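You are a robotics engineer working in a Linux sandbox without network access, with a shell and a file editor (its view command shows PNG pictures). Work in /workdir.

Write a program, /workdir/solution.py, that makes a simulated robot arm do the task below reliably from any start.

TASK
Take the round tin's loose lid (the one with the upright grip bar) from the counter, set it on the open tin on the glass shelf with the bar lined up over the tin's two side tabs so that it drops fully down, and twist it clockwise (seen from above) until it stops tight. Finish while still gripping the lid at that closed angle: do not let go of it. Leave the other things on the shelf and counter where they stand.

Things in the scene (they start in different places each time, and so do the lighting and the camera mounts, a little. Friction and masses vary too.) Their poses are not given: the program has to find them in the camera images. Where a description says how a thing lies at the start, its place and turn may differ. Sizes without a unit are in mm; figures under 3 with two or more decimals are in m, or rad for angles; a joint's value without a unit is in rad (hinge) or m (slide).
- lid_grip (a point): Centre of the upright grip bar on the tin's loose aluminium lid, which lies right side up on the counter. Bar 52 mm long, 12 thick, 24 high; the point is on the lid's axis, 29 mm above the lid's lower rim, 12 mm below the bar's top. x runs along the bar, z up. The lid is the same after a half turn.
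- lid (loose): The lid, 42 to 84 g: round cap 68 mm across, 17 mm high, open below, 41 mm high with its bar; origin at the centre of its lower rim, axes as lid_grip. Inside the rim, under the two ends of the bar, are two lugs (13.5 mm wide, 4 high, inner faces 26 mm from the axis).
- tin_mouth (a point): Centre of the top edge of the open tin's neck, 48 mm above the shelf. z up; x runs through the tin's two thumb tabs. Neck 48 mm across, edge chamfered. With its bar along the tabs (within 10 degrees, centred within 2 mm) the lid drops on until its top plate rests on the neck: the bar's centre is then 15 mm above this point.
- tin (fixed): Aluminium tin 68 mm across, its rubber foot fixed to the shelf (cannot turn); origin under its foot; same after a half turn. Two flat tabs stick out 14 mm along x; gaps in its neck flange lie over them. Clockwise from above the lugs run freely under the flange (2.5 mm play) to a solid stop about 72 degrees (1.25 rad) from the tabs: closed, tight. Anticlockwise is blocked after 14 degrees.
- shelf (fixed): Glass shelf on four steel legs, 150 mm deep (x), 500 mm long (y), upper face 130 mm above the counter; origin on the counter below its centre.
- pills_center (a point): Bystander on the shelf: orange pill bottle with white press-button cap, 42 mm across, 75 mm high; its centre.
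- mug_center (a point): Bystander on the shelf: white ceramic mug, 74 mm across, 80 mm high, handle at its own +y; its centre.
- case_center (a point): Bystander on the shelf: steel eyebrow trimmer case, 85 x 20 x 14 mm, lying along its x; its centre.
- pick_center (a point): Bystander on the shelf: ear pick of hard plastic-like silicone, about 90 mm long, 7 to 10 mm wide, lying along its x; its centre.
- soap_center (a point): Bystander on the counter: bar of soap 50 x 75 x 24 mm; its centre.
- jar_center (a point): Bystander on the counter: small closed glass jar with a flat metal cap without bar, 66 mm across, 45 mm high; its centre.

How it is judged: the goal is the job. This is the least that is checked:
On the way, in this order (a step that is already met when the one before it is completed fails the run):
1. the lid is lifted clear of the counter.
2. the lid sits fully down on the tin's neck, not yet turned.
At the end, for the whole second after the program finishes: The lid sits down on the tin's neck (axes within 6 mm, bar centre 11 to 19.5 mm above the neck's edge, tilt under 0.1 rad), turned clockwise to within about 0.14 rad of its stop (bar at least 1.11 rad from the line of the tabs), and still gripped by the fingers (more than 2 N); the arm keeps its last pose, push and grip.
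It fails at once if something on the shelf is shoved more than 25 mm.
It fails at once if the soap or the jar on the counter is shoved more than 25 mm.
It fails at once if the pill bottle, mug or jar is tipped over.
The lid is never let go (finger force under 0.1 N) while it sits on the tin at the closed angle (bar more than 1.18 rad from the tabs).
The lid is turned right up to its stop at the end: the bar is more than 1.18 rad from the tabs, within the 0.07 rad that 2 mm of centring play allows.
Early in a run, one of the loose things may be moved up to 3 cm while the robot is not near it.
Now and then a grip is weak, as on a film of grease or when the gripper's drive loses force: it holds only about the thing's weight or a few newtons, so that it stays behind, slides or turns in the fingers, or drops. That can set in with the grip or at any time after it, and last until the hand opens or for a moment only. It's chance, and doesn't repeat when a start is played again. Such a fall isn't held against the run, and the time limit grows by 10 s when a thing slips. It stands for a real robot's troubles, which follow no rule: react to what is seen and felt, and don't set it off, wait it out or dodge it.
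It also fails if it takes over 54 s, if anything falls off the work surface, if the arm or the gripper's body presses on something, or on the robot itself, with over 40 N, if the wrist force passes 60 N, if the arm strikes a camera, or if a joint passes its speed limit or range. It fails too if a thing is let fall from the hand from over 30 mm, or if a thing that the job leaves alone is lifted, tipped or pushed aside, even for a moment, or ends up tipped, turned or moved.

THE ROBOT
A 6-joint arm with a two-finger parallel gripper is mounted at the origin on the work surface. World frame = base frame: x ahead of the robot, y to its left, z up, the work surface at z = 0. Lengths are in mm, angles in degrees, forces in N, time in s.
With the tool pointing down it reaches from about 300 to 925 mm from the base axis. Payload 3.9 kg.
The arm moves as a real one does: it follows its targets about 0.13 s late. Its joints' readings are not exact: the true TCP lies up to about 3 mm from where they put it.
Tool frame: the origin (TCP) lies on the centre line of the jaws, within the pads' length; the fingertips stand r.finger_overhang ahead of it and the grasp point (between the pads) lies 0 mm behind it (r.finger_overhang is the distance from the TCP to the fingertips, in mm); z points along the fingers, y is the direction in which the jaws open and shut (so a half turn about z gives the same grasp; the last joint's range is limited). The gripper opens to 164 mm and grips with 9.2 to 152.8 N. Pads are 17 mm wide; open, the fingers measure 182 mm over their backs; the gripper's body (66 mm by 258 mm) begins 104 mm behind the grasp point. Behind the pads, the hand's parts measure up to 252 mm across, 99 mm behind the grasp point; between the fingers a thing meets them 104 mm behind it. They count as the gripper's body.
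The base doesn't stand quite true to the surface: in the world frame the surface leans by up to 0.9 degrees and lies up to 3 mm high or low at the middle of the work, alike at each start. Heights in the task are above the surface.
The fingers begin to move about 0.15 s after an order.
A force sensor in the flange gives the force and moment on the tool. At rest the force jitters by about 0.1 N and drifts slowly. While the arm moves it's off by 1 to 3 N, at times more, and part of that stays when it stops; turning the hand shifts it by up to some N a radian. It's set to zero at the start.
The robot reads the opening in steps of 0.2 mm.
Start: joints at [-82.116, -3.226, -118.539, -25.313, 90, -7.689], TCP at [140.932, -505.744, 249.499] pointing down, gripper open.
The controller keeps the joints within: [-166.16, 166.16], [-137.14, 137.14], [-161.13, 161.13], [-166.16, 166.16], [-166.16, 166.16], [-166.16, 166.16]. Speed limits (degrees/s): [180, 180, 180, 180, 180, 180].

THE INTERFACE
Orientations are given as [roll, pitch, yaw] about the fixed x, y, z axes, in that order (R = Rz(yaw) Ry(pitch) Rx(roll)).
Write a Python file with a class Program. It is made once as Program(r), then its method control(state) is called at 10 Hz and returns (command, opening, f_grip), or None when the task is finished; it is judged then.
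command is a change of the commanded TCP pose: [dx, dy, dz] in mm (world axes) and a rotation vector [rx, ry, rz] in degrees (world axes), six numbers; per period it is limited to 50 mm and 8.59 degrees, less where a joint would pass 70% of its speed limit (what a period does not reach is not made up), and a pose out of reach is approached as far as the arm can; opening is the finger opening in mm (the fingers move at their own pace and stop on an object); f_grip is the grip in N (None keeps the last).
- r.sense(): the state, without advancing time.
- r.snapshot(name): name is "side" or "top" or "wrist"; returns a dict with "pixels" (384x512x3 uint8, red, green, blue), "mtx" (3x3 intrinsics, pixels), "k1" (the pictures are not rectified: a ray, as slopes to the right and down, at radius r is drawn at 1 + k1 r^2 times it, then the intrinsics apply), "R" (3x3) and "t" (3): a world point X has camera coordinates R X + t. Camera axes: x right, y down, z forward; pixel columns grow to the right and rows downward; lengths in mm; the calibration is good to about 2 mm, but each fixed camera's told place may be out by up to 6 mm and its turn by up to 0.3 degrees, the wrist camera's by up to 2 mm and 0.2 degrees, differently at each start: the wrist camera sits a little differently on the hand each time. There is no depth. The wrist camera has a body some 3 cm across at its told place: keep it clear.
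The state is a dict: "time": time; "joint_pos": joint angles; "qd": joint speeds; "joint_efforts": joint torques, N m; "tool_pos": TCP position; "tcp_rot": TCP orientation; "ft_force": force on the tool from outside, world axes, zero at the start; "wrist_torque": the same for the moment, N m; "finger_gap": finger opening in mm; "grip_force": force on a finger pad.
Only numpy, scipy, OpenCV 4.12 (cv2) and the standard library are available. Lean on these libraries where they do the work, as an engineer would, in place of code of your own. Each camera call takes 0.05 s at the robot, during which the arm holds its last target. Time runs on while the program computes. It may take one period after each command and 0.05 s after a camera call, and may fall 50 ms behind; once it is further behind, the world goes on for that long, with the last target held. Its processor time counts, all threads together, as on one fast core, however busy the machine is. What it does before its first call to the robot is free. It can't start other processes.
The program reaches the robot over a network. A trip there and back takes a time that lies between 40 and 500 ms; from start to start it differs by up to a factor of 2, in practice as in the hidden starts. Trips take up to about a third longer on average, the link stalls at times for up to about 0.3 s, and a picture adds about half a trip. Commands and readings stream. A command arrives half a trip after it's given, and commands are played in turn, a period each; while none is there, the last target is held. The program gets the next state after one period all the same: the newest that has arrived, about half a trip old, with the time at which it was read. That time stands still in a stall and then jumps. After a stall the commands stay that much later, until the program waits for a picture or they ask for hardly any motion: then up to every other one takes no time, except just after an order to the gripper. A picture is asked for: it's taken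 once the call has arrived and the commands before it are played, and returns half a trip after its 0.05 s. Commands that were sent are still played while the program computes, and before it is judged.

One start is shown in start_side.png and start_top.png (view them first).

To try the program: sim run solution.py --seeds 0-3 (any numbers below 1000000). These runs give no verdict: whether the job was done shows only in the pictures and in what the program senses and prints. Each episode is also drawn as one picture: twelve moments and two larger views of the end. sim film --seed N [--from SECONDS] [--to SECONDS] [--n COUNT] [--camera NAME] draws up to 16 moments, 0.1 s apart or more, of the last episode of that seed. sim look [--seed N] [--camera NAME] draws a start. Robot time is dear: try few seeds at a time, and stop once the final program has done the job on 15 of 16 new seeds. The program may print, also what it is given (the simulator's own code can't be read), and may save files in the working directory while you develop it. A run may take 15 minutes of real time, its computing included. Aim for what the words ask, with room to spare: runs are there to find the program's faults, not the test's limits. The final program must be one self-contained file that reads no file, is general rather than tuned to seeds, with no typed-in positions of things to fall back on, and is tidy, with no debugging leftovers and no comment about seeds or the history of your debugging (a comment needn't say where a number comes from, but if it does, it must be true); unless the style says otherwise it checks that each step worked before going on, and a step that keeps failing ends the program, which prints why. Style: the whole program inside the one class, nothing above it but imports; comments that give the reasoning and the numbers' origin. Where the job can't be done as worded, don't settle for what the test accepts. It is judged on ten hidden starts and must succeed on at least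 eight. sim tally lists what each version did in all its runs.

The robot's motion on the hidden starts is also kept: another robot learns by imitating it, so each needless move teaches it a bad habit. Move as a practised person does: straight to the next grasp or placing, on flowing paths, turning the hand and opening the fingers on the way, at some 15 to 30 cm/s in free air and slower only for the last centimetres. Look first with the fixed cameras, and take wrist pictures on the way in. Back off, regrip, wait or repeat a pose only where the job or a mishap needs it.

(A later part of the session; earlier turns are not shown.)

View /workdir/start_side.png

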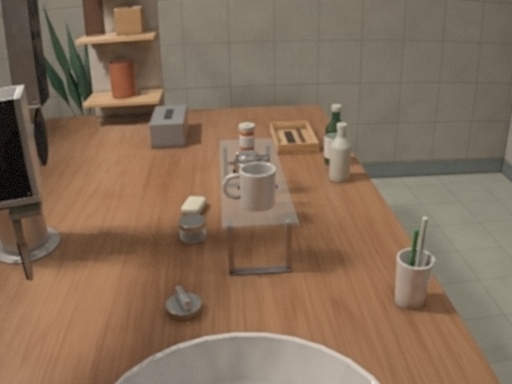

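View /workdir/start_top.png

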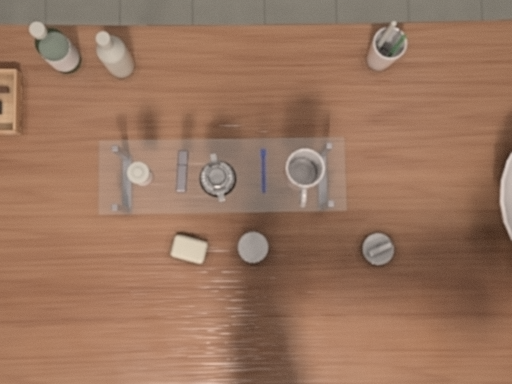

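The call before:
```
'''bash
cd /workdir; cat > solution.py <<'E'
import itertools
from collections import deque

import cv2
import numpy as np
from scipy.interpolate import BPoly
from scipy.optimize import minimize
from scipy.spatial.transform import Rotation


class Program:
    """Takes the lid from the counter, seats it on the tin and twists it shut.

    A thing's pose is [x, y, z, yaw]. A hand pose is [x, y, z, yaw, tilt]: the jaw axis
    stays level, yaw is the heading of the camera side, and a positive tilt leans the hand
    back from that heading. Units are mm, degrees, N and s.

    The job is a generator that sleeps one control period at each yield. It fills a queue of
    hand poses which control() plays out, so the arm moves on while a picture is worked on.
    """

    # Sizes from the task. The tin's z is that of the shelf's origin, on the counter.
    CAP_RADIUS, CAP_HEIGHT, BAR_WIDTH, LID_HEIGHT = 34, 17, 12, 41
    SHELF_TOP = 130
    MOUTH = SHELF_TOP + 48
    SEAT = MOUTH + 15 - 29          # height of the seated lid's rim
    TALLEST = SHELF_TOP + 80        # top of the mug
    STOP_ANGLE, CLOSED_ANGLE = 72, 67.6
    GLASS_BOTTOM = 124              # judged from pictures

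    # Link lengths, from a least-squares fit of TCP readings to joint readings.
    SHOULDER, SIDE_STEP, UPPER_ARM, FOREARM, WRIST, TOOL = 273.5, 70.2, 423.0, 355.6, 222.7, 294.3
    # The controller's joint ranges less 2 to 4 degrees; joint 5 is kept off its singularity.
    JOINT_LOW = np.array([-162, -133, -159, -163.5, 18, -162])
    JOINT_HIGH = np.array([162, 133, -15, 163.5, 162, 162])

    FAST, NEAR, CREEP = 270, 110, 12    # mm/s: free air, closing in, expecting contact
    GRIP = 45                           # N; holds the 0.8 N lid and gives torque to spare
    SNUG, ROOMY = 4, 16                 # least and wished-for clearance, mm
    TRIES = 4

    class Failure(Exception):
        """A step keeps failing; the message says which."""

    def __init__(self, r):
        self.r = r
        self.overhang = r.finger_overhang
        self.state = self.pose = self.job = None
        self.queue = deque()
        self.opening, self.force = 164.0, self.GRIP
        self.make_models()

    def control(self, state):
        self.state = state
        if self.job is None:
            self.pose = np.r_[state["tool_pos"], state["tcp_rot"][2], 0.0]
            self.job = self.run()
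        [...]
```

```text
0 lid [465. 160.   0.  24.] depth -16 y 100 ncl 84 cap [-4. 20.] room 20 look [489. 208. 242.   8.  20.] n 32 16 len 1.30 [0.27 0.02 0.   0.02 0.01]
1 lid [ 457. -222.    0.  116.] depth -117 y -275 ncl 64 bar [-64.  24.] room 15 look [ 560. -104.  260.  -14.   24.] n 21 15 len 1.15 [0.25 0.   0.   0.   0.  ]
2 lid [522.  76.   0.   0.] depth 39 y 234 ncl 72 cap [-83.  34.] room 13 FAIL there is no clear way for the arm ['way_out', 'clearest'] [0.21 0.02 0.01 0.02]
3 lid [535.  -1.   0.  44.] depth -15 y 32 ncl 80 cap [-0. 20.] room 20 look [560. -84. 242.  76.  20.] n 28 18 len 1.28 [0.21 0.02 0.   0.02 0.01]
4 lid [ 479. -122.    0.  160.] depth 35 y -232 ncl 74 cap [78. 34.] room 12 FAIL there is no clear way for the arm ['way_out', 'clearest'] [0.19 0.02 0.   0.02]
5 lid [ 380. -241.    0.   68.] depth -197 y -287 ncl 74 bar [-112.    0.] room 78 look [624. 161. 257.  95.   0.] n 18 32 len 1.14 [0.22 0.   0.   0.   0.01]
6 lid [ 521. -290.    0.  100.] depth -67 y -356 ncl 52 bar [-80.   0.] room 48 look [629.  84. 257. -34.   0.] n 20 23 len 1.16 [0.23 0.   0.   0.   0.01]
7 lid [ 513. -196.    0.   16.] depth 47 y -291 ncl 68 cap [-94. -10.] room 27 FAIL there is no clear way for the arm ['way_out', 'clearest'] [0.22 0.02 0.   0.02]
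8 lid [ 334. -247.    0.   12.] depth -292 y -237 ncl 64 bar [12.  0.] room 87 look [648.   4. 257. -24.   0.] n 16 22 len 1.07 [0.23 0.   0.   0.   0.  ]
9 lid [478.  68.   0.  76.] depth -108 y 84 ncl 64 cap [-19.   0.] room 25 look [ 593. -166.  240.  -18.    0.] n 30 18 len 1.11 [0.24 0.02 0.   0.02 0.  ]
10 lid [445. -76.   0. 152.] depth -44 y 44 ncl 80 cap [-4.  8.] room 17 look [521.   3. 241.  83.   8.] n 24 19 len 1.47 [0.21 0.02 0.   0.01 0.01]
11 lid [495. -41.   0.  92.] depth 8 y -145 ncl 74 cap [-3. 24.] room 7 FAIL there is no clear way for the arm ['way_out', 'clearest'] [0.21 0.02 0.   0.02]
12 lid [508.  37.   0. 136.] depth -71 y -18 ncl 72 bar [-44.  30.] room 17 look [588. 103. 260. -71.  30.] n 31 17 len 1.31 [0.25 0.02 0.   0.02 0.01]
13 lid [489. 153.   0.  80.] depth -123 y 65 ncl 80 cap [-31.   0.] room 30 look [632. -55. 240. -20.   0.] n 34 19 len 1.19 [0.26 0.02 0.   0.02 0.01]
14 lid [475. -64.   0. 144.] depth -66 y 83 ncl 76 bar [-36.  24.] room 14 look [ 547. -177.  260.   42.   24.] n 26 21 len 1.23 [0.21 0.03 0.   0.02 0.03]
15 lid [ 519. -300.    0.  148.] depth -7 y -447 ncl 60 bar [-32.   0.] room 70 look [559. 334. 257. -30.   0.] n 20 31 len 1.09 [0.22 0.   0.   0.   0.02]
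16 lid [ 480. -211.    0.   44.] depth 27 y -310 ncl 72 bar [-136.  -10.] room 15 look [481.  42. 258.  63. -10.] n 20 32 len 1.33 [0.25 0.   0.   0.   0.02]
17 lid [475.   9.   0. 160.] depth -99 y -43 ncl 64 bar [-20.   0.] room 30 look [584.  32. 257.  17.   0.] n 28 15 len 1.16 [0.22 0.   0.   0.   0.  ]
18 lid [485. -75.   0.   4.] depth 15 y 15 ncl 76 FAIL the lid lies where the hand can't reach it ['plan_grasp'] [0.21]
19 lid [422.  50.   0.  28.] depth -20 y -9 ncl 76 FAIL the lid lies where the hand can't reach it ['plan_grasp'] [0.2]
20 lid [507. -91.   0.  64.] depth -79 y -138 ncl 72 cap [19.  8.] room 17 look [ 603. -150.  241.   42.    8.] n 25 16 len 1.29 [0.22 0.02 0.   0.02 0.01]
21 lid [553. 269.   0. 168.] depth -33 y 166 ncl 74 bar [-12.  14.] room 20 look [627. 193. 259. 103.  14.] n 39 21 len 1.42 [0.22 0.   0.   0.   0.02]
22 lid [ 511. -125.    0.   76.] depth -101 y -124 ncl 78 cap [-18.   0.] room 21 look [624. 144. 240. -33.   0.] n 24 19 len 1.15 [0.24 0.02 0.   0.02 0.01]
23 lid [549. -48.   0.  76.] depth 21 y 22 ncl 64 cap [-3. 30.] room 6 look [ 530. -101.  243.   46.   30.] n 26 17 len 1.28 [0.26 0.03 0.   0.03 0.02]
24 lid [358. 291.   0.   4.] depth -131 y 199 ncl 70 bar [4. 0.] room 52 look [538. 192. 257. 104.   0.] n 39 20 len 1.37 [0.29 0.01 0.   0.01 0.01]
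25 lid [465. 139.   0. 152.] depth -60 y 266 ncl 66 bar [-28.   0.] room 26 look [ 542. -326.  257.   53.    0.] n 33 25 len 1.12 [0.28 0.   0.   0.   0.01]
26 lid [376. 234.   0.  36.] depth -122 y 227 ncl 72 bar [36.  0.] room 22 look [524. 211. 257. -59.   0.] n 37 18 len 1.27 [0.25 0.   0.   0.   0.01]
27 lid [433.  -2.   0.  80.] depth -191 y 104 ncl 78 bar [-100.    0.] room 59 look [651. -81. 257. -54.   0.] n 27 18 len 1.22 [0.28 0.01 0.   0.   0.01]
28 lid [480. 227.   0.  72.] depth 5 y 140 ncl 78 cap [-2. 24.] room 12 look [458. -76. 243.   3.  24.] n 34 20 len 1.14 [0.23 0.02 0.   0.02 0.02]
29 lid [342. 276.   0. 160.] depth -209 y 248 ncl 64 bar [-20.   0.] room 77 look [ 551. -131.  257.  -20.    0.] n 38 24 len 1.06 [0.29 0.   0.   0.01 0.  ]
30 lid [ 471. -181.    0.  132.] depth -72 y -128 ncl 74 cap [-8.  8.] room 28 look [550. 133. 241. -31.   8.] n 21 20 len 1.14 [0.27 0.02 0.   0.02 0.01]
31 lid [308. 281.   0.  40.] depth -209 y 411 ncl 78 bar [40.  0.] room 88 look [558. -95. 257. -58.   0.] n 39 24 len 1.10 [0.24 0.   0.   0.   0.01]
32 lid [ 454. -110.    0.  144.] depth -97 y -199 ncl 82 bar [-36.  14.] room 22 look [566. 233. 259.  31.  14.] n 23 21 len 1.12 [0.27 0.   0.   0.   0.01]
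33 lid [480.   9.   0. 144.] depth -4 y 117 ncl 70 cap [-3. 20.] room 14 FAIL there is no clear way for the arm ['way_out', 'clearest'] [0.27 0.03 0.   0.03]
34 lid [378. 165.   0.  84.] depth -42 y 88 ncl 60 cap [2. 0.] room 9 look [434. 245. 240.  -8.   0.] n 31 15 len 1.27 [0.24 0.02 0.01 0.01 0.01]
35 lid [356. 181.   0. 112.] depth -92 y 174 ncl 74 cap [-16.   0.] room 17 look [ 495. -106.  240.  -52.    0.] n 33 21 len 1.17 [0.26 0.02 0.   0.01 0.03]
36 lid [454. -95.   0. 132.] depth -25 y -90 ncl 78 cap [-2. 14.] room 18 look [505.  33. 242. -67.  14.] n 23 18 len 1.27 [0.26 0.02 0.   0.02 0.03]
37 lid [ 490. -272.    0.   44.] depth -67 y -356 ncl 62 bar [-136.    0.] room 81 look [569. 198. 257. 103.   0.] n 20 36 len 1.12 [0.24 0.   0.   0.01 0.03]
38 lid [ 504. -240.    0.  132.] depth 17 y -123 ncl 68 cap [ 0. 34.] room 18 look [ 495. -168.  243.   48.   34.] n 20 19 len 1.51 [0.23 0.02 0.   0.02 0.01]
39 lid [432.  92.   0. 116.] depth -177 y 151 ncl 72 bar [-64.   0.] room 48 look [629. 120. 257. -50.   0.] n 31 16 len 1.15 [0.26 0.   0.   0.01 0.  ]
40 lid [ 463. -102.    0.  176.] depth -103 y -91 ncl 80 bar [-4.  0.] room 32 look [591.   8. 257. -31.   0.] n 24 17 len 1.24 [0.27 0.   0.   0.   0.01]
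41 lid [501. 286.   0. 144.] depth -82 y 163 ncl 84 bar [-36.  20.] room 19 look [603. -50. 259.  24.  20.] n 40 21 len 1.10 [0.25 0.   0.   0.   0.  ]
42 lid [ 457. -222.    0.  124.] depth -145 y -139 ncl 78 bar [-56.   0.] room 21 look [623.  56. 257.  52.   0.] n 20 20 len 1.14 [0.27 0.   0.   0.   0.01]
43 lid [ 440. -122.    0.  100.] depth -35 y -84 ncl 72 cap [2. 8.] room 17 look [478. 101. 241.  39.   8.] n 22 18 len 1.18 [0.23 0.02 0.   0.02 0.01]
44 lid [499. 113.   0.  32.] depth -99 y 212 ncl 76 bar [-148.  -10.] room 27 look [613.  95. 258. -25. -10.] n 32 21 len 1.30 [0.27 0.   0.   0.   0.01]
45 lid [ 422. -148.    0.  104.] depth -52 y -256 ncl 78 cap [-2.  8.] room 24 look [494. 225. 241.  92.   8.] n 21 23 len 1.17 [0.25 0.02 0.   0.02 0.03]
46 lid [421. 136.   0.  28.] depth -139 y 232 ncl 70 bar [-152.    0.] room 53 look [587.  38. 257.  50.   0.] n 32 31 len 1.23 [0.26 0.   0.   0.   0.01]
47 lid [413.  96.   0.  56.] depth -146 y 7 ncl 64 bar [-124.    0.] room 21 look [588. 217. 257.  62.   0.] n 31 29 len 1.22 [0.25 0.   0.   0.01 0.01]
48 lid [421.  44.   0. 156.] depth -35 y 80 ncl 74 cap [-0.  0.] room 7 look [ 474. -223.  240.   28.    0.] n 29 20 len 1.24 [0.21 0.01 0.   0.01 0.01]
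49 lid [537.  75.   0.  56.] depth -26 y -18 ncl 70 cap [ 2. 14.] room 19 look [564. 242. 242.  36.  14.] n 31 16 len 1.22 [0.21 0.02 0.   0.02 0.01]
50 lid [501. -42.   0.  52.] depth -5 y -28 ncl 80 cap [ 3. 24.] room 17 look [ 514. -154.  243.  -38.   24.] n 25 19 len 1.26 [0.2  0.02 0.   0.02 0.01]
51 lid [ 575. -237.    0.   16.] depth -17 y -297 ncl 72 bar [16.  8.] room 17 look [ 605. -128.  258.   40.    8.] n 22 15 len 1.25 [0.21 0.   0.   0.   0.  ]
52 lid [396.  53.   0.  16.] depth -187 y -89 ncl 76 bar [-164.    0.] room 71 look [625.  82. 257.  87.   0.] n 29 38 len 1.22 [0.22 0.   0.   0.   0.  ]
53 lid [ 440. -100.    0.   60.] depth -190 y -144 ncl 60 bar [-120.    0.] room 64 look [631.  37. 257.  39.   0.] n 23 26 len 1.08 [0.22 0.   0.   0.   0.  ]
54 lid [453.  94.   0. 140.] depth -152 y 200 ncl 74 bar [-40.   0.] room 49 look [626. -62. 257. -66.   0.] n 31 17 len 1.13 [0.25 0.   0.   0.   0.  ]
55 lid [496. -75.   0. 128.] depth 26 y -24 ncl 66 EDGE [-3. 23.] back 20 room 5 FAIL the lid lies where the hand can't reach it ['plan_grasp'] [0.21 0.04 0.   0.04]
56 lid [387. 258.   0.  68.] depth -177 y 300 ncl 72 bar [-112.    0.] room 53 look [ 601. -186.  257.  -21.    0.] n 38 25 len 1.08 [0.21 0.   0.   0.   0.  ]
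57 lid [446. -58.   0.  28.] depth -149 y -86 ncl 74 bar [-152.    0.] room 53 look [614. -11. 257.  38.   0.] n 25 30 len 1.15 [0.22 0.   0.   0.   0.  ]
58 lid [552. -16.   0. 108.] depth 51 y -79 ncl 62 FAIL the lid lies where the hand can't reach it ['plan_grasp'] [0.21]
59 lid [ 394. -332.    0.   56.] depth -205 y -420 ncl 80 bar [-124.    0.] room 77 look [ 630. -120.  257.   82.    0.] n 16 32 len 1.11 [0.22 0.   0.   0.   0.  ]
60 lid [ 527. -236.    0.   12.] depth 45 y -66 ncl 66 EDGE [ 4. 37.] back 25 room 16 cap [ 4. 20.] room 19 look [ 513. -392.  242.   84.   20.] n 20 19 len 1.41 [0.2  0.03 0.   0.03 0.02]
61 lid [369. 185.   0. 100.] depth -257 y 142 ncl 68 bar [-80.   0.] room 78 look [ 667. -152.  257.   86.    0.] n 34 27 len 1.08 [0.22 0.   0.   0.   0.  ]
62 lid [478.  12.   0. 140.] depth 26 y 4 ncl 72 FAIL the lid lies where the hand can't reach it ['plan_grasp'] [0.22]
63 lid [435. 325.   0.  24.] depth -41 y 380 ncl 72 bar [ 24. -10.] room 14 look [ 486. -184.  258.  -40.  -10.] n 42 27 len 1.13 [0.2  0.   0.   0.   0.03]
64 lid [480.  51.   0.  68.] depth -103 y -50 ncl 64 cap [-21.   0.] room 21 look [601. -37. 240. -70.   0.] n 30 16 len 1.26 [0.22 0.02 0.   0.02 0.  ]
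65 lid [ 411. -247.    0.  100.] depth -202 y -180 ncl 64 bar [-80.   0.] room 70 look [ 638. -203.  257.  -86.    0.] n 18 17 len 1.14 [0.21 0.   0.   0.   0.  ]
66 lid [520. -80.   0. 136.] depth 37 y -128 ncl 78 EDGE [ 2. 25.] back 29 room 7 cap [ 2. 27.] room 6 FAIL there is no clear way for the arm ['way_out', 'clearest'] [0.2  0.03 0.   0.03]
67 lid [459. -94.   0.  16.] depth -57 y 30 ncl 68 bar [16. 14.] room 16 look [ 524. -110.  259.  -31.   14.] n 23 15 len 1.31 [0.2 0.  0.  0.  0. ]
68 lid [456. 151.   0. 104.] depth -78 y 235 ncl 76 bar [-76.  20.] room 16 look [554. -80. 259.   6.  20.] n 35 19 len 1.19 [0.21 0.   0.   0.   0.  ]
69 lid [466. 176.   0.  20.] depth -56 y 119 ncl 78 bar [20. 14.] room 18 look [530. -93. 259.  -9.  14.] n 34 18 len 1.10 [0.2 0.  0.  0.  0. ]
70 lid [ 454. -216.    0.   32.] depth -125 y -318 ncl 84 bar [-148.    0.] room 102 look [614.  57. 257.  94.   0.] n 20 37 len 1.23 [0.21 0.   0.   0.   0.01]
71 lid [553. 317.   0.   0.] depth 97 y 221 ncl 82 FAIL there is no clear way for the arm ['go_to_lookout', 'clearest'] [0.2  0.02]
72 lid [453. 124.   0. 148.] depth -106 y 182 ncl 74 bar [-32.   0.] room 30 look [596.  45. 257.  96.   0.] n 32 22 len 1.42 [0.2  0.   0.   0.   0.01]
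73 lid [545. 165.   0.  88.] depth -43 y 127 ncl 74 cap [2. 8.] room 20 look [ 617. -143.  241.   36.    8.] n 35 21 len 1.22 [0.24 0.02 0.   0.02 0.01]
74 lid [467. -28.   0.  16.] depth -131 y -113 ncl 70 bar [-164.    0.] room 65 look [613. 234. 257.  45.   0.] n 27 32 len 1.15 [0.23 0.   0.   0.   0.  ]
75 lid [392.  12.   0. 124.] depth -59 y 71 ncl 82 cap [-4.  0.] room 9 look [482. -26. 240. -49.   0.] n 27 15 len 1.29 [0.23 0.01 0.   0.01 0.02]
76 lid [ 478. -130.    0.    8.] depth -155 y -164 ncl 64 bar [8. 0.] room 74 look [655. -14. 257.  85.   0.] n 23 18 len 1.22 [0.24 0.   0.   0.   0.01]
77 lid [ 483. -123.    0.   76.] depth 35 y -116 ncl 72 FAIL the lid lies where the hand can't reach it ['plan_grasp'] [0.21]
78 lid [459. 314.   0. 140.] depth -59 y 313 ncl 74 bar [-40.   0.] room 28 look [543. 191. 257. -29.   0.] n 41 16 len 1.24 [0.2 0.  0.  0.  0. ]
79 lid [550. 326.   0. 104.] depth -7 y 297 ncl 68 FAIL there is no clear way for the arm ['go_to_lookout', 'clearest'] [0.21 0.  ]
80 lid [ 608. -198.    0.    0.] depth 108 y -213 ncl 86 FAIL the lid lies where the hand can't reach it ['plan_grasp'] [0.2]
81 lid [558.   8.   0. 152.] depth 79 y 104 ncl 80 FAIL the lid lies where the hand can't reach it ['plan_grasp'] [0.2]
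82 lid [ 441. -175.    0.    0.] depth -82 y -184 ncl 72 bar [0. 0.] room 26 look [526.  43. 257. -33.   0.] n 21 18 len 1.18 [0.26 0.   0.   0.   0.  ]
83 lid [472. 240.   0.  12.] depth -42 y 342 ncl 76 bar [12. 14.] room 16 look [521.  74. 259. -16.  14.] n 37 17 len 1.22 [0.23 0.   0.   0.   0.01]
84 lid [358. 246.   0. 168.] depth -230 y 267 ncl 82 bar [-12.   0.] room 91 look [608. 175. 257. -37.   0.] n 37 18 len 1.08 [0.27 0.   0.   0.   0.  ]
85 lid [454. 200.   0.  44.] depth -114 y 268 ncl 84 bar [-136.  -10.] room 21 look [576.  88. 258.  29. -10.] n 35 27 len 1.15 [0.32 0.01 0.   0.01 0.01]
86 lid [557.  54.   0. 124.] depth -26 y -4 ncl 74 cap [ 0. 14.] room 19 look [586. 231. 242. -12.  14.] n 30 17 len 1.21 [0.31 0.03 0.   0.02 0.01]
87 lid [ 432. -159.    0.   84.] depth -186 y -150 ncl 64 bar [-96.   0.] room 55 look [622. 150. 257.   0.   0.] n 21 21 len 1.09 [0.28 0.   0.   0.01 0.01]
88 lid [ 385. -194.    0.    4.] depth -197 y -256 ncl 68 bar [4. 0.] room 99 look [587. -81. 257. -29.   0.] n 19 17 len 1.08 [0.25 0.   0.   0.   0.  ]
89 lid [439.  61.   0. 160.] depth -73 y -51 ncl 76 bar [-20.   8.] room 22 look [538. 252. 258.  24.   8.] n 29 18 len 1.20 [0.21 0.   0.   0.   0.01]
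90 lid [367. 310.   0. 100.] depth -204 y 315 ncl 78 bar [-80.   0.] room 92 look [593. 124. 257.  63.   0.] n 40 24 len 1.11 [0.22 0.   0.   0.   0.  ]
91 lid [ 471. -284.    0.   24.] depth -69 y -354 ncl 72 bar [-156.    0.] room 72 look [572.  41. 257.  72.   0.] n 19 35 len 1.20 [0.21 0.   0.   0.   0.01]
Traceback (most recent call last):
  File "/workdir/off.py", line 26, in <module>
    for s in (map(int,sys.argv[1:]) if sys.argv[1:] else range(100)): go(s)
                                                                      ~~^^^
  File "/workdir/off.py", line 11, in go
    with contextlib.redirect_stdout(io.StringIO()): p.survey()
                                                    ~~~~~~~~^^
  File "/workdir/solution.py", line 680, in survey
    raise self.Failure("the tin is not to be seen")
solution.Program.Failure: the tin is not to be seen
```

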